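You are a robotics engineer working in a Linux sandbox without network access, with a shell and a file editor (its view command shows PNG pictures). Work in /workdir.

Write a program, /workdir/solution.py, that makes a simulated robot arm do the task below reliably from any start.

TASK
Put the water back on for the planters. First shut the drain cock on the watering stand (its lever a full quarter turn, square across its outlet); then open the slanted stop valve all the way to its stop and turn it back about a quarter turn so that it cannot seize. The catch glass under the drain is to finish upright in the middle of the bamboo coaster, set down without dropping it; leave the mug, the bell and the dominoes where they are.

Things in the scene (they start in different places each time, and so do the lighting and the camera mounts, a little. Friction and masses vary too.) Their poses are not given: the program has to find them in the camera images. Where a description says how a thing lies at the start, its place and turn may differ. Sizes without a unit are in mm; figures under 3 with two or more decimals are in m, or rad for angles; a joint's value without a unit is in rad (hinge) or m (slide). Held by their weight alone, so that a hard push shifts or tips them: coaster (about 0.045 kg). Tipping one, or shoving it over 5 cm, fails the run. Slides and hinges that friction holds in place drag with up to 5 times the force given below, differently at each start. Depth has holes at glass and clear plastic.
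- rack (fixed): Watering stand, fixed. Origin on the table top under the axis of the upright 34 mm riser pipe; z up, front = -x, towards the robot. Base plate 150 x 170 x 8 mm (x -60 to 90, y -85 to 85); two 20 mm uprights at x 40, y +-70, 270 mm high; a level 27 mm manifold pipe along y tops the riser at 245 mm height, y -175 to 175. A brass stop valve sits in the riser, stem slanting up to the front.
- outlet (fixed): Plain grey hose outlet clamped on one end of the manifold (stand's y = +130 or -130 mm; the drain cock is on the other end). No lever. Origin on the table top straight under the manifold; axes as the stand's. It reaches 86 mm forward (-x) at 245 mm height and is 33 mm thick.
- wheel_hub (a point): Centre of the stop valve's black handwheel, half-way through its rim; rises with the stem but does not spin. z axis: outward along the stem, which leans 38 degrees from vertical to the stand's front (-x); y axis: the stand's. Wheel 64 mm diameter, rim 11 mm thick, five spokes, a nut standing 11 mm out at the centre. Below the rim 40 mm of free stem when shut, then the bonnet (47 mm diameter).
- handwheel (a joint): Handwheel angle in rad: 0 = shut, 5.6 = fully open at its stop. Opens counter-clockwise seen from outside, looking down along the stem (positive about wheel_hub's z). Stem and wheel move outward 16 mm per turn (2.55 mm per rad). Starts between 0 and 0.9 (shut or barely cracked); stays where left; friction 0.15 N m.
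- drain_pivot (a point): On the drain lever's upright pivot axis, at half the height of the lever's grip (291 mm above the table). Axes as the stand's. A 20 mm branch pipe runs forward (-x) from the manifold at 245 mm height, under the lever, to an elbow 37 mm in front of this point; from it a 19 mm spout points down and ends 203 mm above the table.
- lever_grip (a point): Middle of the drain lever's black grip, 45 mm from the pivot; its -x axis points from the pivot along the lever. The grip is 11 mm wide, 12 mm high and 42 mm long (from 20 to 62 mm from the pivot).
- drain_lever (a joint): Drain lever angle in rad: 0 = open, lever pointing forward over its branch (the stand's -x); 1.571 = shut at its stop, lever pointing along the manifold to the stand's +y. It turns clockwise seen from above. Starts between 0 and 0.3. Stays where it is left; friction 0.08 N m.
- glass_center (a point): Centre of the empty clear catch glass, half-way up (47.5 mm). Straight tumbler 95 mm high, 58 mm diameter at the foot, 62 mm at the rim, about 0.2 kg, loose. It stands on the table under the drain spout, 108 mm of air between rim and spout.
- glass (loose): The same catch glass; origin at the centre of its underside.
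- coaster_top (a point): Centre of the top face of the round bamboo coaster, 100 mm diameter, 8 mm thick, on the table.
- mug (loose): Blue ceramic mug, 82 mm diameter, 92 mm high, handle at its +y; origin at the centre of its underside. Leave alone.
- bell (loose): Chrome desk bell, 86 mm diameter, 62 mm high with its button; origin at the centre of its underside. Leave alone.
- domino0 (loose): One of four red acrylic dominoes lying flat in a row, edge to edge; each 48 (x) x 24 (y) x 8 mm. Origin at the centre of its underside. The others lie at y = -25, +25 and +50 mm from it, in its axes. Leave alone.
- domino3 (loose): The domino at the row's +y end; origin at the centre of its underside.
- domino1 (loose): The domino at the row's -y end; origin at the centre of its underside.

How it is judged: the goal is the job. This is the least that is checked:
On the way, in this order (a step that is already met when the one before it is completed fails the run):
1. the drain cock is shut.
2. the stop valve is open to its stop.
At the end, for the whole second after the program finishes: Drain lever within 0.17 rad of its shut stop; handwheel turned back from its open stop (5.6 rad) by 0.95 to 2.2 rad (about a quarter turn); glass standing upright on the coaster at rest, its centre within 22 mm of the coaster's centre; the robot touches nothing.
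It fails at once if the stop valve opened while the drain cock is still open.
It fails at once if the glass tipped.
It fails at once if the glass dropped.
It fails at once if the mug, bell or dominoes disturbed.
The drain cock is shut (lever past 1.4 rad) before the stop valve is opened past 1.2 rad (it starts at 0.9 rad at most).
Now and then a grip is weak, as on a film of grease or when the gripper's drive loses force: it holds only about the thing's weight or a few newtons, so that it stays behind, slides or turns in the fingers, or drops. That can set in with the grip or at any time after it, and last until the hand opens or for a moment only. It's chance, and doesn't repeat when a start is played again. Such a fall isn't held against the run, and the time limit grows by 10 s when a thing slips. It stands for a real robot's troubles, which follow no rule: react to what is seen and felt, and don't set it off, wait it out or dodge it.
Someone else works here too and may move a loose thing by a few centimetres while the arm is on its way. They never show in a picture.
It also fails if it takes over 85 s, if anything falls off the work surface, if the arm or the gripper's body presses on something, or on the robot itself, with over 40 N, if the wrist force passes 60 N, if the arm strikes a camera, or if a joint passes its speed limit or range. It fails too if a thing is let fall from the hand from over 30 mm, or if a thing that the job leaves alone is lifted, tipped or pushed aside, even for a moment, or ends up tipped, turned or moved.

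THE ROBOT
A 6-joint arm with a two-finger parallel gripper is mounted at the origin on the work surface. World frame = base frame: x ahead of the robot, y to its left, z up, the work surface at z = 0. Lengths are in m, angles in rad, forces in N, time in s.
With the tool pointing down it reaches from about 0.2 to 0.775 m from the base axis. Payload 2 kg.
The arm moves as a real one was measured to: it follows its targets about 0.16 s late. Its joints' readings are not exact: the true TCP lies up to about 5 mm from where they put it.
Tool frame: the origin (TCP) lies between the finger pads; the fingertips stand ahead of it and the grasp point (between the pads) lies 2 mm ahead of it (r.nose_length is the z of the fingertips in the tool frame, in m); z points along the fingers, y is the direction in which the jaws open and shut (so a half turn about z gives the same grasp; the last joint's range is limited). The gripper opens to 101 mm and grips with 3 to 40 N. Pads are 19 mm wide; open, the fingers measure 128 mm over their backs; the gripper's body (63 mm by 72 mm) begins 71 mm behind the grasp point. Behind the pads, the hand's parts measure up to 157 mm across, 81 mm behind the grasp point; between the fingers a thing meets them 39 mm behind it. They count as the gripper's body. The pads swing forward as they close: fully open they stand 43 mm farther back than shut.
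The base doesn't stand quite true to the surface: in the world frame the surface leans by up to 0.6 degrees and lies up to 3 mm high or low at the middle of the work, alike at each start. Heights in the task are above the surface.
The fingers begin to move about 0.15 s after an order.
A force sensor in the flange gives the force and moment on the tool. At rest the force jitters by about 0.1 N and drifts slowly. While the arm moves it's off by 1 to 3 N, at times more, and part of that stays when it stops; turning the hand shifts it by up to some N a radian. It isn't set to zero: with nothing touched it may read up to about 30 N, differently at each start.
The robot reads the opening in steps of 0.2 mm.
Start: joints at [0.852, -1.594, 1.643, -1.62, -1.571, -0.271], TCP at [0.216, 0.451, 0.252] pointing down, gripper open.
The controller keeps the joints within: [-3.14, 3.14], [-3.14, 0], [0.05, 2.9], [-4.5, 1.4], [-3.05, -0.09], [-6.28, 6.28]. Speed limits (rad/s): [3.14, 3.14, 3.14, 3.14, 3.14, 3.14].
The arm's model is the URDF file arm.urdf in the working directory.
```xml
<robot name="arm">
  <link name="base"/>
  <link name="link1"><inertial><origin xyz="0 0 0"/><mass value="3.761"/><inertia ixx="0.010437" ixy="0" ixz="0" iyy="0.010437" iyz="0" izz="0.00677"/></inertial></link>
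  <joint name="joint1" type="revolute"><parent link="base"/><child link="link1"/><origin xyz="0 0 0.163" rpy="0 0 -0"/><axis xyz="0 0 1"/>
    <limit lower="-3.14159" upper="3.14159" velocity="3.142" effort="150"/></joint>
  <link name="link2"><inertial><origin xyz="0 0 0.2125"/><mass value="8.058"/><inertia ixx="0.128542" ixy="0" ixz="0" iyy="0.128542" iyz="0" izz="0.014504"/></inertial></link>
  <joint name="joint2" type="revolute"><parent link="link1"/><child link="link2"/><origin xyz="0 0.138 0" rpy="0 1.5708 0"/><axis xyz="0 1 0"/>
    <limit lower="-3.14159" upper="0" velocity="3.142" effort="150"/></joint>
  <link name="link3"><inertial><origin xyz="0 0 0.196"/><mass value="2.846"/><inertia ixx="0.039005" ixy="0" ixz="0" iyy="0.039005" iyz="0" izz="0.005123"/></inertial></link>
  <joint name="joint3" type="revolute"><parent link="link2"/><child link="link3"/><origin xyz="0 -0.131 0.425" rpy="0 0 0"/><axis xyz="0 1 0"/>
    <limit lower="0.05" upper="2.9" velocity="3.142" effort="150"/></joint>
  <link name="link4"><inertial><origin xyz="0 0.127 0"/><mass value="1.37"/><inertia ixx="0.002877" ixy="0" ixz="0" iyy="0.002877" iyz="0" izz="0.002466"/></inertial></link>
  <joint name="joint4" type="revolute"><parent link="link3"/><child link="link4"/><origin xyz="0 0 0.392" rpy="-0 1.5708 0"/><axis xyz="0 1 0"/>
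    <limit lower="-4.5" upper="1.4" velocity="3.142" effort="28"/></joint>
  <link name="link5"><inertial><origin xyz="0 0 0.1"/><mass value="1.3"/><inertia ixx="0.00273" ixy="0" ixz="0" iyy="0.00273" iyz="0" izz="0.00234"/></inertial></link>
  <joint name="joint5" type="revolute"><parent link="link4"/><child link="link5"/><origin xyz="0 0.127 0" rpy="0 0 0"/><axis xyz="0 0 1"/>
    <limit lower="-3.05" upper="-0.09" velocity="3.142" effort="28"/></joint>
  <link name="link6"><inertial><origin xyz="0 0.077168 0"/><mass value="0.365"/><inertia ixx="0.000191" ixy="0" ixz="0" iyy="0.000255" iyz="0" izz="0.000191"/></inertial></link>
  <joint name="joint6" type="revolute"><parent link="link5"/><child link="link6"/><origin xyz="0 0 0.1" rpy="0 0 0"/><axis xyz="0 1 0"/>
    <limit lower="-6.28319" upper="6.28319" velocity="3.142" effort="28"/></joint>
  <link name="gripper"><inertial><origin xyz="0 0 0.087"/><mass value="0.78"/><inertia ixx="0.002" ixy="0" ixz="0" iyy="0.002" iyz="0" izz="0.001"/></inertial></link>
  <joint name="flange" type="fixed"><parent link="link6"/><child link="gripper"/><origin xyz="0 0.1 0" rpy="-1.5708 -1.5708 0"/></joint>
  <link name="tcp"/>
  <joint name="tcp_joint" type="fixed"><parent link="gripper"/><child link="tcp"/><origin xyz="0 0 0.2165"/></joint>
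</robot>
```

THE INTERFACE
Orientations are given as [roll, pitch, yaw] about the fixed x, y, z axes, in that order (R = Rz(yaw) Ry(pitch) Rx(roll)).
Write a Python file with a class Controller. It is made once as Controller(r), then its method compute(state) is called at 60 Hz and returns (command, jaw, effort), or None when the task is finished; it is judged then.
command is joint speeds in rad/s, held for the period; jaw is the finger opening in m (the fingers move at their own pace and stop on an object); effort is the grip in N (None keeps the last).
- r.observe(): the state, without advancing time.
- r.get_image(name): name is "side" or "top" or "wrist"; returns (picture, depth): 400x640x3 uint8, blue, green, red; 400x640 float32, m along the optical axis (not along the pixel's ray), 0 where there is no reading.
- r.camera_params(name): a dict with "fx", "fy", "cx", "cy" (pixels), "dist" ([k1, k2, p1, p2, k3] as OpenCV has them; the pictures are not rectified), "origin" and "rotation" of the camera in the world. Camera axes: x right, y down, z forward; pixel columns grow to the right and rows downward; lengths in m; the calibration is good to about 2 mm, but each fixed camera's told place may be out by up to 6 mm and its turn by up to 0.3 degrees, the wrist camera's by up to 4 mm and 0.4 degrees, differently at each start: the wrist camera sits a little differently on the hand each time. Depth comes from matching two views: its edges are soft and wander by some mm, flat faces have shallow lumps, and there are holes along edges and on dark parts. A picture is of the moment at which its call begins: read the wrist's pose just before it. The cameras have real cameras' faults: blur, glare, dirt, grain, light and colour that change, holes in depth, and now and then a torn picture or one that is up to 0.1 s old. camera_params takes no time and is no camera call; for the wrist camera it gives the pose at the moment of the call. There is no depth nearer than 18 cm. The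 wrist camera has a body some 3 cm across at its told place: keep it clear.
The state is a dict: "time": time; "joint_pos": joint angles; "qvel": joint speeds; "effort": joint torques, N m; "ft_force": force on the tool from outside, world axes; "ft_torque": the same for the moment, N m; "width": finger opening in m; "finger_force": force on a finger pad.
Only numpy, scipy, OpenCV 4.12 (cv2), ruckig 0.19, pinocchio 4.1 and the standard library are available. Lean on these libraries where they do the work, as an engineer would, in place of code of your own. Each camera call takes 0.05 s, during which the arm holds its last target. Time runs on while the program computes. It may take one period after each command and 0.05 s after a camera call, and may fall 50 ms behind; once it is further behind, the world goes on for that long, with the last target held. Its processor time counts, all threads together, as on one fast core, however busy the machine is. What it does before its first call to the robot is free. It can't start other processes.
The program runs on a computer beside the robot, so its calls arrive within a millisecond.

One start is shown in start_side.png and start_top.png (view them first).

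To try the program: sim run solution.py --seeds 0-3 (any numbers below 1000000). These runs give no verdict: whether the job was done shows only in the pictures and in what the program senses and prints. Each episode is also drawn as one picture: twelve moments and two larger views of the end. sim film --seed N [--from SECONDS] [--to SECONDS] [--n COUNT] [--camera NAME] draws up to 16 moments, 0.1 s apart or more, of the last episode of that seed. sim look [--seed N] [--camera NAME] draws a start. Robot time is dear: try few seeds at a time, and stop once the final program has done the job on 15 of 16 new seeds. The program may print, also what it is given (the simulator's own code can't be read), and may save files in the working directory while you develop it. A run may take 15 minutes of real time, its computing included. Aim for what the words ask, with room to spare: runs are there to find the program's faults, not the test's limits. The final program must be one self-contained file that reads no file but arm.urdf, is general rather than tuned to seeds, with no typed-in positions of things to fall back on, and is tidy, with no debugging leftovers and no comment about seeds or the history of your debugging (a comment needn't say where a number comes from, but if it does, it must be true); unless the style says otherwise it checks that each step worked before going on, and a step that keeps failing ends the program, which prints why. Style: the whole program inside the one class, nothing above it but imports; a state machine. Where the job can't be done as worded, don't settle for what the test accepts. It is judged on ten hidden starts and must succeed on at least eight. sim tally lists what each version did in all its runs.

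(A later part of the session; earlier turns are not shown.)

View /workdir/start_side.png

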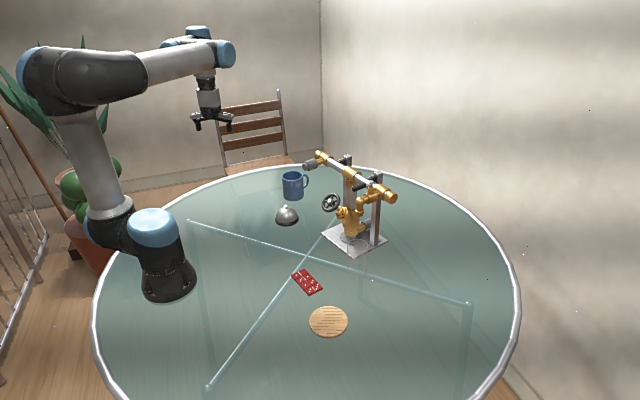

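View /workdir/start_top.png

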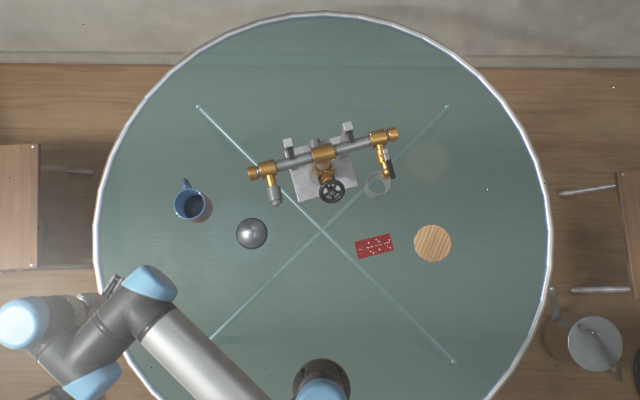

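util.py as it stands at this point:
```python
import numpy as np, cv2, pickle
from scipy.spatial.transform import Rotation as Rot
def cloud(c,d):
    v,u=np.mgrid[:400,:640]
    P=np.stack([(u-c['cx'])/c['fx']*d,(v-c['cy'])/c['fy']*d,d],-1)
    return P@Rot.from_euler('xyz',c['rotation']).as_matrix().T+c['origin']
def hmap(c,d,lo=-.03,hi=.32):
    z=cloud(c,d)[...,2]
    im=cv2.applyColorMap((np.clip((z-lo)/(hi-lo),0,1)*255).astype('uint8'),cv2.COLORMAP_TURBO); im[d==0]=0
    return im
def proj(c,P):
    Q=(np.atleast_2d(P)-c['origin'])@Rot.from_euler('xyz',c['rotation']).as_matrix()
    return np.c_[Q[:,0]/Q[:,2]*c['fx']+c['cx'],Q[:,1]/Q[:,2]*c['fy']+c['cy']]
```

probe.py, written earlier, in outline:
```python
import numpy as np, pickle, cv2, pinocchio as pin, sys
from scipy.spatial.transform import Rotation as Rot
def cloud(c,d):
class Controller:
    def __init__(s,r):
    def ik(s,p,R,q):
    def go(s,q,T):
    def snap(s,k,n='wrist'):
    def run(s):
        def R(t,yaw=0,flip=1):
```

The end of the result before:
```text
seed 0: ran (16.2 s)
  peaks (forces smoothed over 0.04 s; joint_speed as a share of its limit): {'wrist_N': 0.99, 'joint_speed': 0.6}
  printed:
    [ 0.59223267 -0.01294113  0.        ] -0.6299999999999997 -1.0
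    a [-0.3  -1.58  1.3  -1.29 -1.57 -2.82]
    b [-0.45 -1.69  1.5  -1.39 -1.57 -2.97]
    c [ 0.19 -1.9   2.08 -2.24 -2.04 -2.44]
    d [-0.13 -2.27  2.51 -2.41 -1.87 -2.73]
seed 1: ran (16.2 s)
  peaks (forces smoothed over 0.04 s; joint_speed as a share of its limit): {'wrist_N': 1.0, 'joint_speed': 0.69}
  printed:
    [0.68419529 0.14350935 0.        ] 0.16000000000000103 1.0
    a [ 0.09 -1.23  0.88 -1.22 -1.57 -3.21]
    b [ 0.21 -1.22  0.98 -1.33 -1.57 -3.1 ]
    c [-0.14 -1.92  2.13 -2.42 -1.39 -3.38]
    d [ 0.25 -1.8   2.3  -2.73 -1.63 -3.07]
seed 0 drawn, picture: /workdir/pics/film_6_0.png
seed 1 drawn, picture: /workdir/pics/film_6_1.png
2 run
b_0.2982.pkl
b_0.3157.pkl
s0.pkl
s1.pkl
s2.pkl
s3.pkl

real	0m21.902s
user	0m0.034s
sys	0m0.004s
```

```bash
cd /workdir; mv data/b_0.3157.pkl data/b0.pkl; mv data/b_0.2982.pkl data/b1.pkl; python3 -c "
from util import *
D=pickle.load(open('data/b0.pkl','rb'));E=pickle.load(open('data/b1.pkl','rb'))
cv2.imwrite('m.png',np.vstack([np.hstack([D[k][1],hmap(D[k][0],D[k][2]),E[k][1]]) for k in 'abcd']))
W=[90,80,64,40,20,0]
cv2.imwrite('m2.png',np.vstack([np.hstack([D['w%d'%w][1] for w in W[i:i+2]]) for i in (0,2,4)]))
"
```

View /workdir/m.png

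View /workdir/m2.png

View /workdir/pics/film_6_0.png

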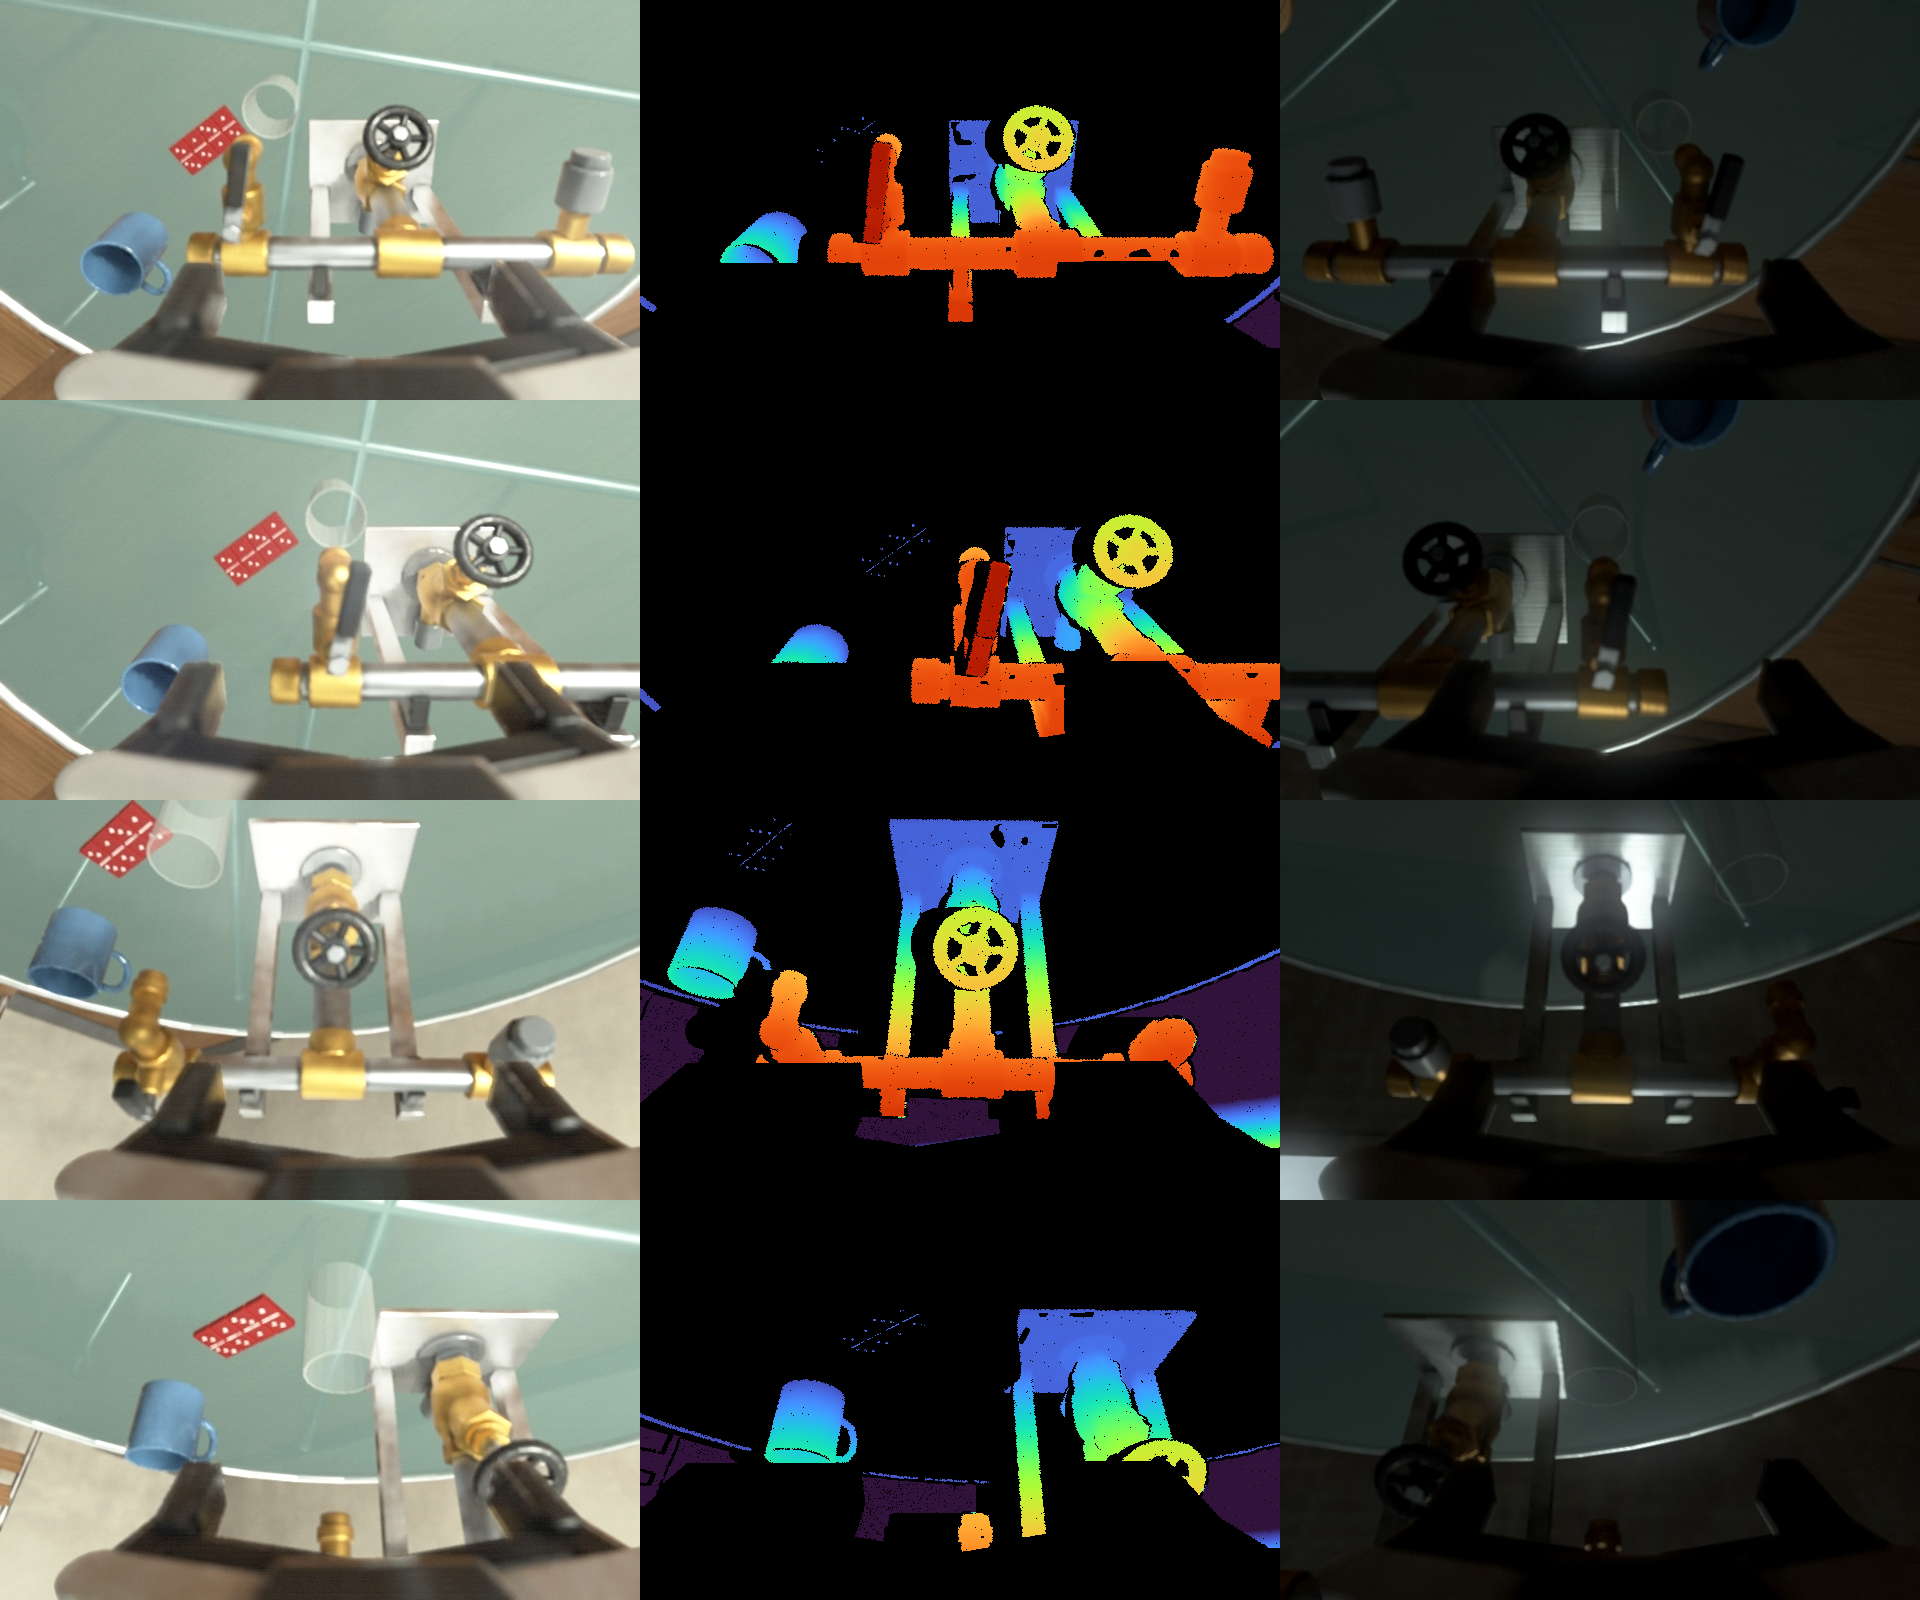

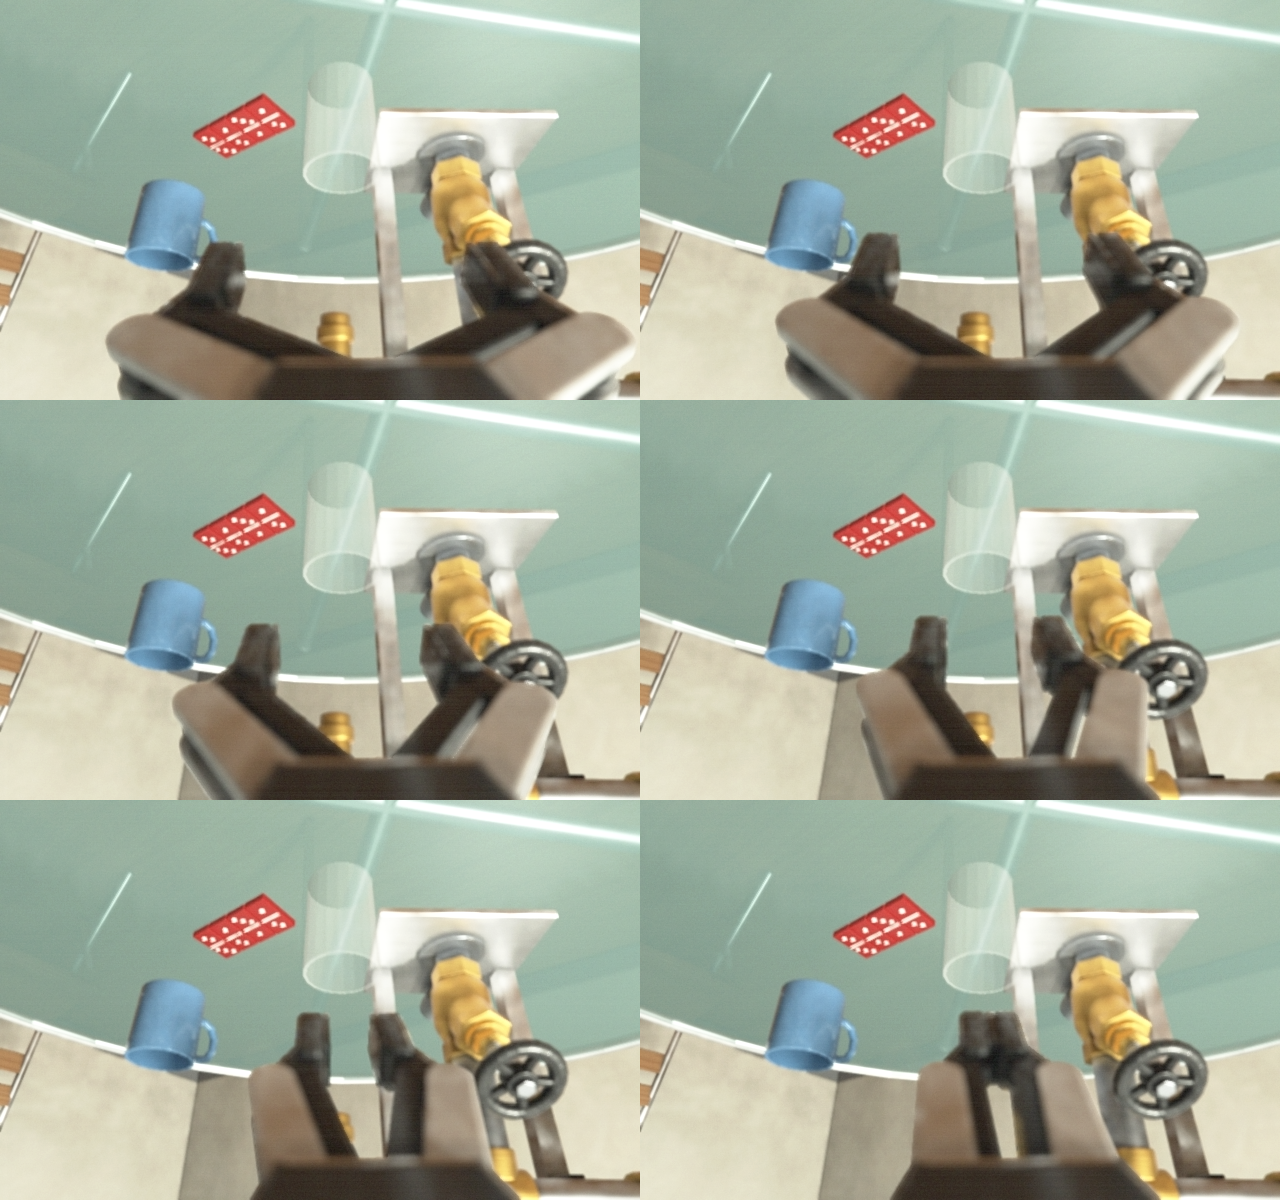

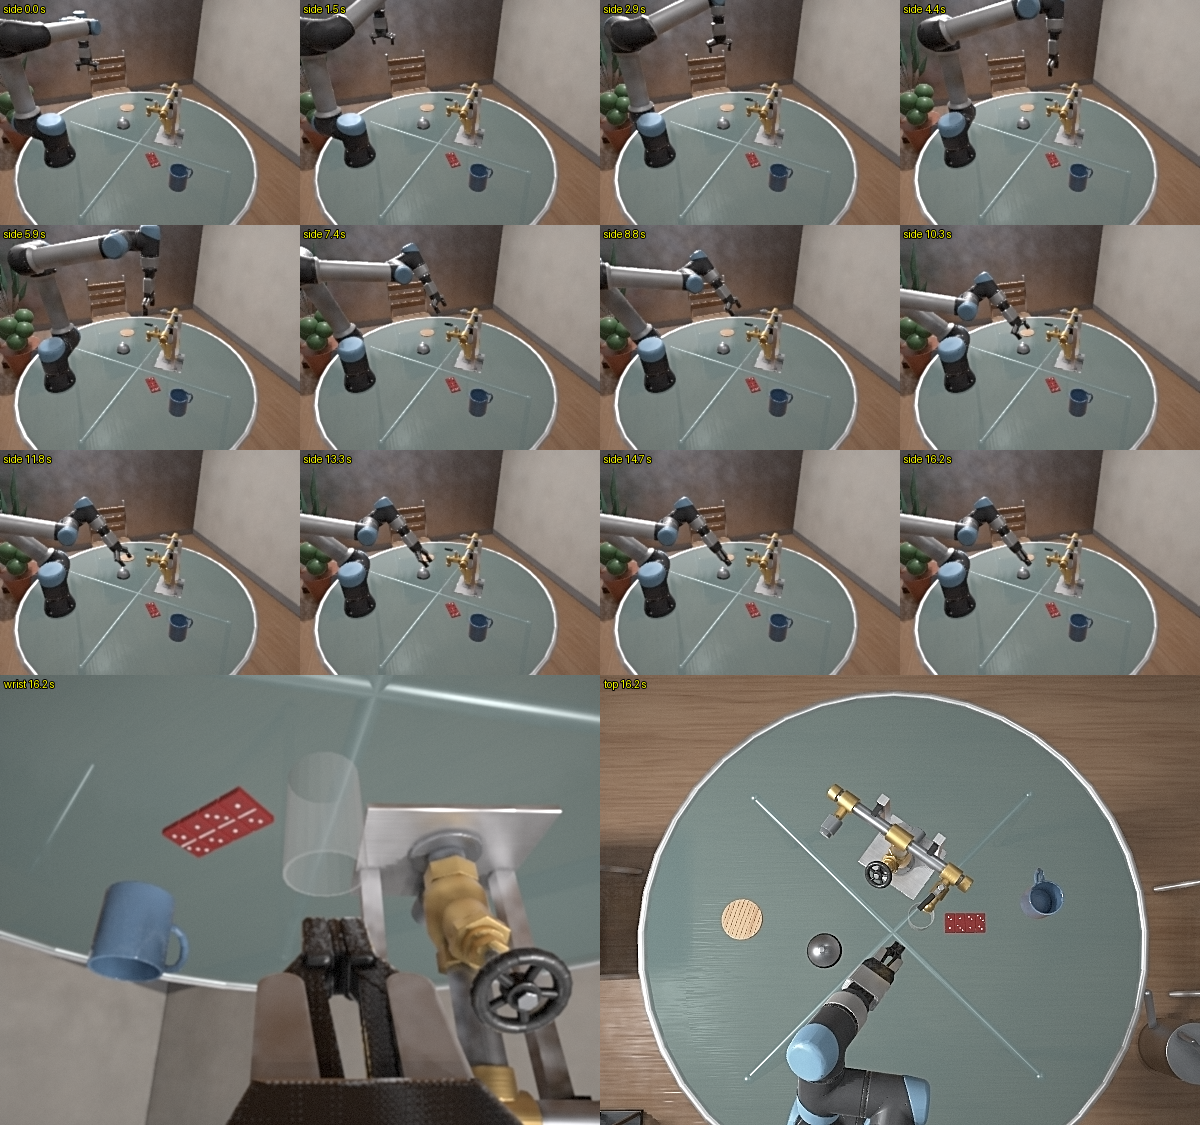

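```bash
cd /workdir; cat > an.py <<'E'
from util import *
out=[]
for f in ['b0','b1']:
    D=pickle.load(open(f'data/{f}.pkl','rb')); o,a,sd=D['o']; Rs=Rot.from_euler('z',a).as_matrix()
    ims=[np.zeros((640,800,3),'uint8') for _ in range(2)]
    for im,(i,j,oi,oj) in zip(ims,[(0,2,.2,.31),(1,0,.2,.12)]):
        for g in np.arange(-.3,.4,.02):
            col=(90,90,90) if abs(g/.1-round(g/.1))<.01 else (40,40,40)
            cv2.line(im,(int((g+oi)*2000),0),(int((g+oi)*2000),640),col); cv2.line(im,(0,int((oj-g)*2000)),(800,int((oj-g)*2000)),col)
        for k,col in zip(['a','c','d','top'],[(0,255,0),(255,128,0),(0,0,255),(255,255,255)]):
            c,_,d,st=D[k]; P=(cloud(c,d)[d>0]-o)@Rs
            if j==0: P=P[P[:,2]>.16]
            else: P=P[abs(P[:,1])<.2]
            P=P[::2] if k!='top' else P
            u=((P[:,i]+oi)*2000).astype(int); v=((oj-P[:,j])*2000).astype(int); m=(u>=0)&(u<800)&(v>=0)&(v<640); im[v[m],u[m]]=col
    out.append(np.hstack(ims))
    L=D['log']; t=np.array([l[0]['time'] for l in L])
    print([(round(l[0]['time'],2),l[2],round(l[0]['width'],4),l[0]['finger_force']) for l in L[-245:-150:4]])
    print([(k,D[k][3]['width'],D[k][3]['finger_force']) for k in D if k[0]=='w'])
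    for k in 'abcd': print(k,D[k][3]['ft_force'].round(2),D[k][3]['ft_torque'].round(3))
    for l in L[215:275:6]: print(round(l[0]['time'],2),(l[0]['joint_pos']-l[1]).round(4))
cv2.imwrite('m.png',np.vstack(out))
E
python3 an.py
```

View /workdir/m.png

```text
[(10.17, 0.101, 0.1009, 0.0), (10.23, 0.101, 0.1009, 0.0), (10.35, 0.09, 0.1009, 0.0), (10.42, 0.09, 0.1009, 0.0), (10.48, 0.09, 0.0992, 0.0), (10.55, 0.09, 0.0946, 0.0), (10.62, 0.09, 0.0901, 0.0), (10.68, 0.09, 0.0901, 0.0), (10.75, 0.09, 0.0901, 0.0), (10.82, 0.09, 0.0901, 0.0), (10.88, 0.09, 0.0901, 0.0), (10.95, 0.09, 0.0901, 0.0), (11.12, 0.08, 0.0901, 0.0), (11.18, 0.08, 0.0901, 0.0), (11.25, 0.08, 0.0872, 0.0), (11.32, 0.08, 0.0803, 0.0), (11.38, 0.08, 0.0801, 0.0), (11.45, 0.08, 0.0801, 0.0), (11.52, 0.08, 0.0801, 0.0), (11.58, 0.08, 0.0801, 0.0), (11.65, 0.08, 0.0801, 0.0), (11.72, 0.08, 0.0801, 0.0), (11.88, 0.064, 0.0801, 0.0), (11.95, 0.064, 0.0801, 0.0)]
[('w90', 0.090103, 0.0), ('w80', 0.080065, 0.0), ('w64', 0.064052, 0.0), ('w40', 0.039913000000000004, 0.0), ('w20', 0.020076, 0.0), ('w0', -0.0, 0.0)]
a [-2.88  2.07 -8.36] [ 0.104  0.025 -0.032]
b [-2.55  2.13 -8.  ] [ 0.106  0.046 -0.04 ]
c [ -1.48   0.6  -10.55] [ 0.827  0.987 -0.017]
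d [-2.18  0.65 -9.56] [ 0.81   0.995 -0.031]
3.68 [ 6.190e-02  2.900e-03 -8.700e-03  5.800e-03 -1.000e-04  1.372e-01]
3.78 [ 0.0445  0.0021 -0.0063  0.0042 -0.0001  0.0989]
3.88 [ 0.0285  0.0014 -0.004   0.0027 -0.0001  0.0636]
3.98 [ 0.0152  0.0008 -0.0022  0.0015 -0.0001  0.0343]
4.08 [ 0.0061  0.0003 -0.0009  0.0006 -0.0001  0.0141]
4.18 [ 0.0019  0.0002 -0.0003  0.0002 -0.      0.0047]
4.28 [ 0.0006  0.0001 -0.0001  0.0001 -0.      0.0015]
4.38 [ 0.0002  0.     -0.      0.     -0.      0.0005]
4.48 [ 0.     -0.     -0.      0.     -0.      0.0002]
4.58 [ 0.     -0.     -0.      0.     -0.      0.0001]
[(10.17, 0.101, 0.1009, 0.0), (10.23, 0.101, 0.1009, 0.0), (10.35, 0.09, 0.1009, 0.0), (10.42, 0.09, 0.1009, 0.0), (10.48, 0.09, 0.0992, 0.0), (10.55, 0.09, 0.0946, 0.0), (10.62, 0.09, 0.0901, 0.0), (10.68, 0.09, 0.0901, 0.0), (10.75, 0.09, 0.0901, 0.0), (10.82, 0.09, 0.0901, 0.0), (10.88, 0.09, 0.0901, 0.0), (10.95, 0.09, 0.0901, 0.0), (11.12, 0.08, 0.0901, 0.0), (11.18, 0.08, 0.0901, 0.0), (11.25, 0.08, 0.0872, 0.0), (11.32, 0.08, 0.0803, 0.0), (11.38, 0.08, 0.0801, 0.0), (11.45, 0.08, 0.0801, 0.0), (11.52, 0.08, 0.0801, 0.0), (11.58, 0.08, 0.0801, 0.0), (11.65, 0.08, 0.0801, 0.0), (11.72, 0.08, 0.0801, 0.0), (11.88, 0.064, 0.0801, 0.0), (11.95, 0.064, 0.0801, 0.0)]
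[('w90', 0.090103, 0.0), ('w80', 0.080065, 0.0), ('w64', 0.064052, 0.0), ('w40', 0.039913000000000004, 0.0), ('w20', 0.020076, 0.0), ('w0', -0.0, 0.0)]
a [-0.83  1.75 -2.59] [-0.003 -0.033 -0.032]
b [-0.68  1.05 -1.65] [-0.011 -0.028 -0.01 ]
c [-1.27  1.06 -1.02] [-0.179  1.062 -0.002]
d [-2.21  0.39 -1.76] [-0.17   1.06   0.014]
3.68 [ 0.0406 -0.0157  0.0135  0.0023 -0.      0.1583]
3.78 [ 2.910e-02 -1.130e-02  9.800e-03  1.700e-03 -1.000e-04  1.141e-01]
3.88 [ 0.0186 -0.0072  0.0063  0.0011 -0.0001  0.0734]
3.98 [ 0.0099 -0.0038  0.0034  0.0006 -0.      0.0396]
4.08 [ 0.0039 -0.0015  0.0014  0.0002 -0.      0.0162]
4.18 [ 0.0012 -0.0005  0.0005  0.0001 -0.      0.0054]
4.28 [ 0.0003 -0.0001  0.0002  0.0001 -0.      0.0017]
4.38 [ 0.0001 -0.0001  0.      0.     -0.      0.0005]
4.48 [ 0.     -0.      0.     -0.      0.      0.0001]
4.58 [ 0.     -0.     -0.     -0.     -0.      0.0001]
```

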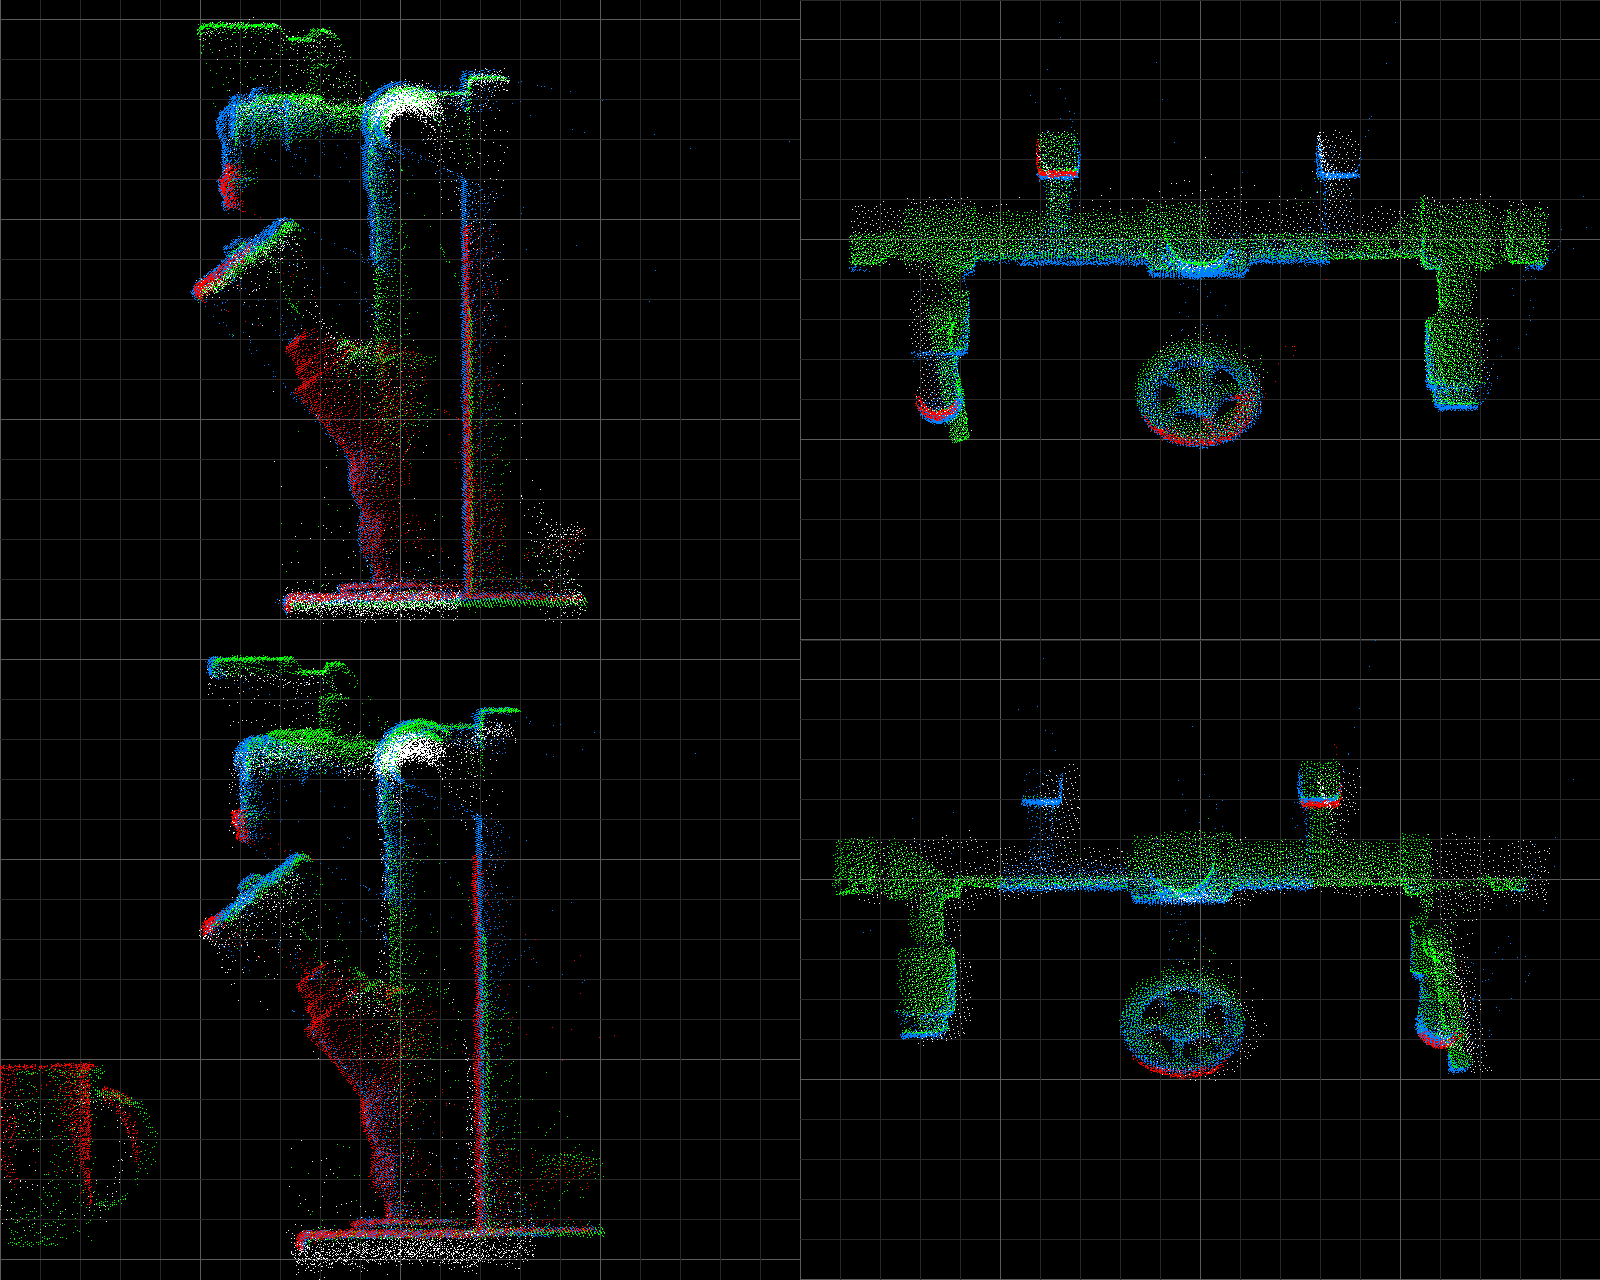

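```bash
cd /workdir; cat > an.py <<'E'
from util import *
from scipy.optimize import least_squares
import time
def parts(s):
    return np.array([[0,0,.245,0,.162,0,.0135],[0,0,.245,0,.015,0,.018],[0,.13,.245,0,.01,0,.018],[0,-.13,.245,0,.01,0,.018],
     [0,.165,.245,0,0,0,.016],[0,-.165,.245,0,0,0,.016],[0,0,.12,0,0,.12,.017],[.04,.07,.135,.01,.01,.135,0],[.04,-.07,.135,.01,.01,.135,0],
     [-.04,s*.13,.245,.04,0,0,.011],[-.08,s*.13,.228,0,0,.017,.0095],[-.06,-s*.13,.245,.012,0,0,.0165],[-.03,-s*.13,.245,.03,0,0,.01],[.015,0,.004,.075,.085,.004,0]])
def sdf(P,B):
    q=np.abs(P[:,None]-B[:,:3])-B[:,3:6]
    return (np.linalg.norm(np.maximum(q,0),axis=2)+np.minimum(q.max(2),0)-B[:,6]).min(1)
for f in ['b0','b1']:
    D=pickle.load(open(f'data/{f}.pkl','rb')); o,a,sd=D['o']; B=parts(sd)
    for k in ['top','side','a','b','c','d']:
        c,im,d,st=D[k]; P=cloud(c,d)[d>0]; x=np.r_[o,a]
        loc=lambda x,P:(P-x[:3])@Rot.from_euler('z',x[3]).as_matrix()
        t=time.time()
        L=loc(x,P); m=(abs(L[:,:2])<.2).all(1)&(L[:,2]>.15)&(L[:,2]<.28); Q=P[m]; Q=Q[sdf(loc(x,Q),B)<.015]; Q=Q[::max(1,len(Q)//800)]
        r=least_squares(lambda x:sdf(loc(x,Q),B),x,loss='cauchy',f_scale=.002,x_scale=[1,1,1,8]); x=r.x
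        L=loc(x,P); plate=L[(abs(L[:,0]+.03)<.025)&(abs(abs(L[:,1])-.06)<.02)&(L[:,2]<.03)]
        s=f'{f} {k} {x.round(4)} res {np.median(abs(r.fun)):.4f} t {time.time()-t:.2f} plate {np.median(plate[:,2]):.4f}'
        n=np.array([-.6157,0,.788]); W=np.c_[[.788,0,.6157],[0,1,0],n]
        H=(L-[-.08,0,.176])@W; H=H[(abs(H[:,2])<.015)&(np.hypot(H[:,0],H[:,1])<.042)]
        if len(H)>100:
            h=np.zeros(3)
            for it in range(2):
                G=H[np.hypot(*(H-h)[:,:2].T)>.02]
                h=least_squares(lambda h:np.hypot(np.hypot(*(G-h)[:,:2].T)-.0265,G[:,2]-h[2])-.0055,h-[0,0,.002],loss='soft_l1',f_scale=.001).x
            G=H-h; rr=np.hypot(G[:,0],G[:,1]); G=G[(rr>.012)&(rr<.019)&(abs(G[:,2])<.008)]; z=np.exp(5j*np.arctan2(G[:,1],G[:,0])).mean()
            s+=f' hub {h.round(4)} ph {np.angle(z)/5:.2f} {abs(z):.2f}'
        G=L-[-.043,sd*.13,.291]; G=G[(abs(G[:,2]-.004)<.007)&(np.hypot(G[:,0],G[:,1])<.07)]
        if len(G)>30:
            g=G[np.hypot(G[:,0],G[:,1])>.025]; an=np.median(np.arctan2(g[:,1],-g[:,0])); u=np.array([-np.cos(an),np.sin(an)])
            s+=f' lever {an:.2f} tip {np.percentile(G[:,:2]@u,99):.4f} z {np.median(g[:,2]):.4f}'
        print(s)
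        if k!='side':
            g=im.astype('float32').mean(2); g=cv2.GaussianBlur(g,(0,0),.8); th=cv2.morphologyEx(g,cv2.MORPH_TOPHAT,np.ones((7,7),'uint8'))/(cv2.blur(g,(15,15))+10)
            th=np.tanh(th/.08); res=[]
            c0=Rot.from_euler('z',x[3]).apply([-.08,sd*.13,.095])+x[:3]
            ax=np.arange(-200,201)*.0005; X,Y=np.meshgrid(ax,ax,indexing='ij'); rr=np.hypot(X,Y)[128:-128,128:-128]
            for R0 in [.029,.0295,.03,.0305]:
              K=np.exp(-((rr-R0)/.001)**2); K/=K.sum(); K2=np.exp(-((rr-R0)/.003)**2); K=(K-K2/K2.sum()).astype('float32'); res=[]
              for dz in np.arange(-.012,.0121,.002):
                uv=proj(c,c0+np.stack([X,Y,X*0+dz],-1).reshape(-1,3)).reshape(401,401,2).astype('float32')
                S=cv2.matchTemplate(cv2.remap(th,uv,None,cv2.INTER_LINEAR),K,cv2.TM_CCORR); i,j=np.unravel_index(S.argmax(),S.shape); S2=S.copy(); cv2.circle(S2,(int(j),int(i)),16,0,-1)
                res.append((S.max(),S2.max(),dz,*Rot.from_euler('z',-x[3]).apply([ax[i+72],ax[j+72],0])[:2]))
              print('      rim',R0,np.round(max(res),4))
E
python3 an.py
cat > reach.py <<'E'
import numpy as np, pinocchio as pin
from probe import Controller,Rot
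s=Controller(None)
caps={1:[((0,0,-.1),(0,0,.02),.06)],2:[((0,-.1,0),(0,.02,0),.06),((0,0,0),(0,0,.4),.05)],3:[((0,0,.01),(0,0,.39),.038)],4:[((0,-.02,0),(0,.12,0),.04)],5:[((0,0,-.02),(0,0,.1),.04),((0,-.02,.1),(0,.06,.1),.04)],6:[((0,.06,0),(0,.3,0),.045),((0,.16,.087),(0,.16,-.087),.02)]}
def selfc(q):
    pin.forwardKinematics(s.m,s.d,q); S={}
    for j,cs in caps.items():
        T=s.d.oMi[j]; S[j]=np.vstack([np.c_[np.linspace(a,b,15)@T.rotation.T+T.translation,np.full(15,r)] for a,b,r in cs])
    return min((np.linalg.norm(S[i][:,None,:3]-S[j][:,:3],axis=2)-S[i][:,None,3]-S[j][:,3]).min() for i,j in [(1,3),(1,4),(1,5),(1,6),(2,4),(2,5),(2,6),(3,6)])
if __name__=='__main__':
  for t in np.radians([32,40,48]):
    for rw in [.18,.2,.22,.24,.26]:
        row=[]
        for dl in np.radians(np.arange(-120,121,30)):
            z=np.array([np.sin(t),0,-np.cos(t)]); x=-np.array([np.cos(t),0,np.sin(t)]); R=Rot.from_euler('z',dl).as_matrix()@np.c_[x,np.cross(z,x),z]
            p=np.array([rw,0,0])+.3165*R[:,2]; p[2]=.06
            q=s.ik(p,R,np.array([-.6,-2,2.4,-2,-1.57,np.pi-dl])); row.append('%.2f/%4.0f'%(q[2],selfc(q)*1e3))
        print(round(np.degrees(t)),rw,*row)
E
python3 reach.py
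```

```text
b0 top [ 5.958e-01 -1.500e-02 -1.000e-04 -6.293e-01] res 0.0017 t 0.08 plate 0.0073 hub [-0.0015  0.0009 -0.001 ] ph 0.08 0.11 lever 0.18 tip 0.0610 z 0.0038
      rim 0.029 [ 0.0674  0.0324  0.012  -0.009   0.0064]
      rim 0.0295 [ 0.0717  0.0321  0.012  -0.009   0.0064]
      rim 0.03 [ 0.0716  0.0315  0.006  -0.0079  0.0066]
      rim 0.0305 [ 0.0698  0.0308 -0.008  -0.0064  0.0071]
b0 side [ 0.5892 -0.0186 -0.0037 -0.6213] res 0.0021 t 0.06 plate 0.0073 lever 0.15 tip 0.0562 z 0.0044
b0 a [ 0.5955 -0.0152  0.0014 -0.6313] res 0.0008 t 0.07 plate 0.0067 hub [ 0.0007 -0.0008 -0.0014] ph 0.29 0.78 lever 0.17 tip 0.0620 z 0.0046
      rim 0.029 [ 0.1973  0.0496  0.006  -0.0093  0.0068]
      rim 0.0295 [ 0.1946  0.0498 -0.004  -0.0073  0.0058]
      rim 0.03 [ 0.1911  0.0486 -0.01   -0.0063  0.0053]
      rim 0.0305 [ 0.1834  0.0451 -0.012  -0.006   0.0049]
b0 b [ 5.954e-01 -1.590e-02  6.000e-04 -6.316e-01] res 0.0010 t 0.07 plate 0.0065 hub [ 0.0007  0.0002 -0.0013] ph 0.29 0.75 lever 0.15 tip 0.0619 z 0.0047
      rim 0.029 [ 0.1903  0.0469  0.     -0.008   0.0059]
      rim 0.0295 [ 0.1889  0.0457 -0.006  -0.0065  0.0064]
      rim 0.03 [ 0.1882  0.0452 -0.012  -0.0054  0.0066]
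      rim 0.0305 [ 0.1686  0.044  -0.012  -0.0054  0.0066]
b0 c [ 0.5932 -0.0141  0.0039 -0.6364] res 0.0011 t 0.08 plate 0.0072 hub [ 0.0008  0.0001 -0.0009] ph 0.29 0.82
      rim 0.029 [ 0.2307  0.0505  0.     -0.0101  0.0087]
      rim 0.0295 [ 0.228   0.0508 -0.006  -0.0048  0.0064]
      rim 0.03 [ 0.2264  0.0499 -0.01   -0.0015  0.0045]
      rim 0.0305 [ 2.191e-01  4.800e-02 -1.200e-02  2.000e-04  3.900e-03]
b0 d [ 5.943e-01 -1.650e-02 -1.000e-04 -6.423e-01] res 0.0008 t 0.07 plate 0.0115 hub [ 0.0029 -0.0001  0.003 ] ph 0.39 0.84
      rim 0.029 [ 0.1737  0.0543  0.004  -0.0119  0.0067]
      rim 0.0295 [ 0.1721  0.0516  0.     -0.0054  0.0072]
      rim 0.03 [ 0.1702  0.0523 -0.002  -0.0025  0.0075]
      rim 0.0305 [ 0.1689  0.0499 -0.006   0.0036  0.0077]
b1 top [ 0.691   0.1449 -0.0034  0.1675] res 0.0020 t 0.10 plate 0.0071 hub [-0.0024  0.0011 -0.0011] ph -0.45 0.37 lever 0.18 tip 0.0599 z 0.0041
      rim 0.029 [ 0.0995  0.0318  0.012  -0.0008 -0.0019]
      rim 0.0295 [ 0.1009  0.0318  0.01   -0.0003 -0.0015]
      rim 0.03 [ 0.0988  0.0316 -0.012   0.0054  0.0021]
      rim 0.0305 [ 0.0908  0.0313 -0.012   0.0054  0.0021]
b1 side [ 0.6954  0.133  -0.0067  0.1624] res 0.0023 t 0.11 plate 0.0102 hub [-0.0018 -0.0037  0.0024] ph -0.46 0.68
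b1 a [0.6959 0.1352 0.0048 0.1572] res 0.0010 t 0.10 plate 0.0077 hub [ 0.0009  0.0008 -0.0006] ph -0.50 0.82 lever 0.15 tip 0.0620 z 0.0044
      rim 0.029 [ 0.2319  0.0579  0.004   0.0022 -0.0024]
      rim 0.0295 [ 0.2282  0.0548 -0.004   0.0039 -0.0011]
      rim 0.03 [ 0.2241  0.0519 -0.012   0.0061  0.    ]
      rim 0.0305 [ 0.2093  0.0531 -0.012   0.0061  0.    ]
b1 b [0.6955 0.1361 0.0054 0.1603] res 0.0008 t 0.08 plate 0.0073 hub [ 0.0002  0.0007 -0.0005] ph -0.49 0.76 lever 0.16 tip 0.0622 z 0.0042
      rim 0.029 [ 0.2267  0.0483  0.006   0.0017 -0.0018]
      rim 0.0295 [ 0.2247  0.0443 -0.002   0.0038 -0.0016]
      rim 0.03 [ 0.22    0.0441 -0.008   0.0053 -0.0014]
      rim 0.0305 [ 0.2166  0.0467 -0.012   0.0063 -0.0015]
b1 c [0.6944 0.135  0.005  0.1596] res 0.0010 t 0.09 plate 0.0076 hub [ 0.0013  0.0014 -0.0003] ph -0.49 0.79 lever 0.12 tip 0.0627 z 0.0012
      rim 0.029 [ 0.2356  0.0532  0.004  -0.0005 -0.003 ]
      rim 0.0295 [ 2.308e-01  5.310e-02 -2.000e-03  5.600e-03  1.000e-04]
      rim 0.03 [ 0.2273  0.0512 -0.004   0.0078  0.0013]
      rim 0.0305 [ 0.2235  0.0497 -0.008   0.0117  0.0032]
b1 d [0.6945 0.1357 0.0054 0.1752] res 0.0008 t 0.10 plate 0.0077 hub [-0.0006  0.0017  0.0005] ph nan nan
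      rim 0.029 [ 0.2005  0.055   0.004  -0.0026 -0.0005]
      rim 0.0295 [ 0.1978  0.0543  0.002   0.0009 -0.0007]
      rim 0.03 [ 0.1965  0.0536 -0.002   0.0075 -0.0008]
      rim 0.0305 [ 0.1939  0.0528 -0.004   0.011  -0.0009]
32 0.18 2.79/  28 2.84/   7 2.86/  -1 2.86/   0 2.83/  11 2.77/  34 2.69/   8 2.63/ -43 2.60/ -87
32 0.2 2.76/  41 2.81/  19 2.83/  10 2.83/   9 2.82/  16 2.77/  36 2.69/  41 2.62/ -10 2.59/ -60
32 0.22 2.72/  55 2.77/  32 2.79/  24 2.80/  23 2.79/  26 2.75/  42 2.68/  71 2.61/  20 2.57/ -33
32 0.24 2.68/  66 2.73/  47 2.75/  39 2.75/  38 2.75/  40 2.72/  51 2.66/  75 2.59/  49 2.55/  -6
32 0.26 2.64/  66 2.69/  62 2.71/  56 2.71/  55 2.71/  56 2.69/  62 2.64/  83 2.57/  76 2.52/  18
40 0.18 2.87/  -3 2.93/ -25 2.94/ -32 2.94/ -31 2.92/ -22 2.85/   5 2.74/  10 2.66/ -42 2.63/ -98
40 0.2 2.83/  14 2.89/ -10 2.90/ -15 2.90/ -16 2.89/ -11 2.84/   7 2.74/  43 2.66/ -11 2.62/ -71
40 0.22 2.78/  31 2.84/   7 2.85/   3 2.85/   3 2.85/   4 2.82/  14 2.74/  50 2.64/  19 2.60/ -45
40 0.24 2.74/  46 2.79/  24 2.80/  23 2.80/  24 2.80/  23 2.78/  27 2.72/  56 2.62/  47 2.57/ -19
40 0.26 2.69/  58 2.74/  42 2.75/  43 2.74/  45 2.75/  43 2.74/  43 2.69/  64 2.60/  74 2.54/   6
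48 0.18 2.96/ -38 3.01/ -57 3.01/ -56 3.01/ -57 3.01/ -57 2.94/ -30 2.80/   9 2.71/ -42 2.68/-103
48 0.2 2.91/ -18 2.95/ -36 2.94/ -31 2.94/ -30 2.95/ -35 2.93/ -25 2.80/  23 2.70/ -11 2.66/ -75
48 0.22 2.86/   2 2.89/ -14 2.88/  -6 2.88/  -4 2.89/ -11 2.89/ -11 2.80/  28 2.68/  19 2.63/ -49
48 0.24 2.80/  22 2.84/   7 2.82/  17 2.82/  20 2.83/  14 2.84/   7 2.77/  35 2.66/  47 2.60/ -25
48 0.26 2.75/  42 2.79/  28 2.77/  39 2.76/  44 2.77/  38 2.79/  28 2.74/  45 2.63/  74 2.57/  -1
/workdir/an.py:28: RuntimeWarning: Mean of empty slice.
  G=H-h; rr=np.hypot(G[:,0],G[:,1]); G=G[(rr>.012)&(rr<.019)&(abs(G[:,2])<.008)]; z=np.exp(5j*np.arctan2(G[:,1],G[:,0])).mean()
numpy/_core/_methods.py:144: RuntimeWarning: invalid value encountered in scalar divide
  ret = ret.dtype.type(ret / rcount)
```

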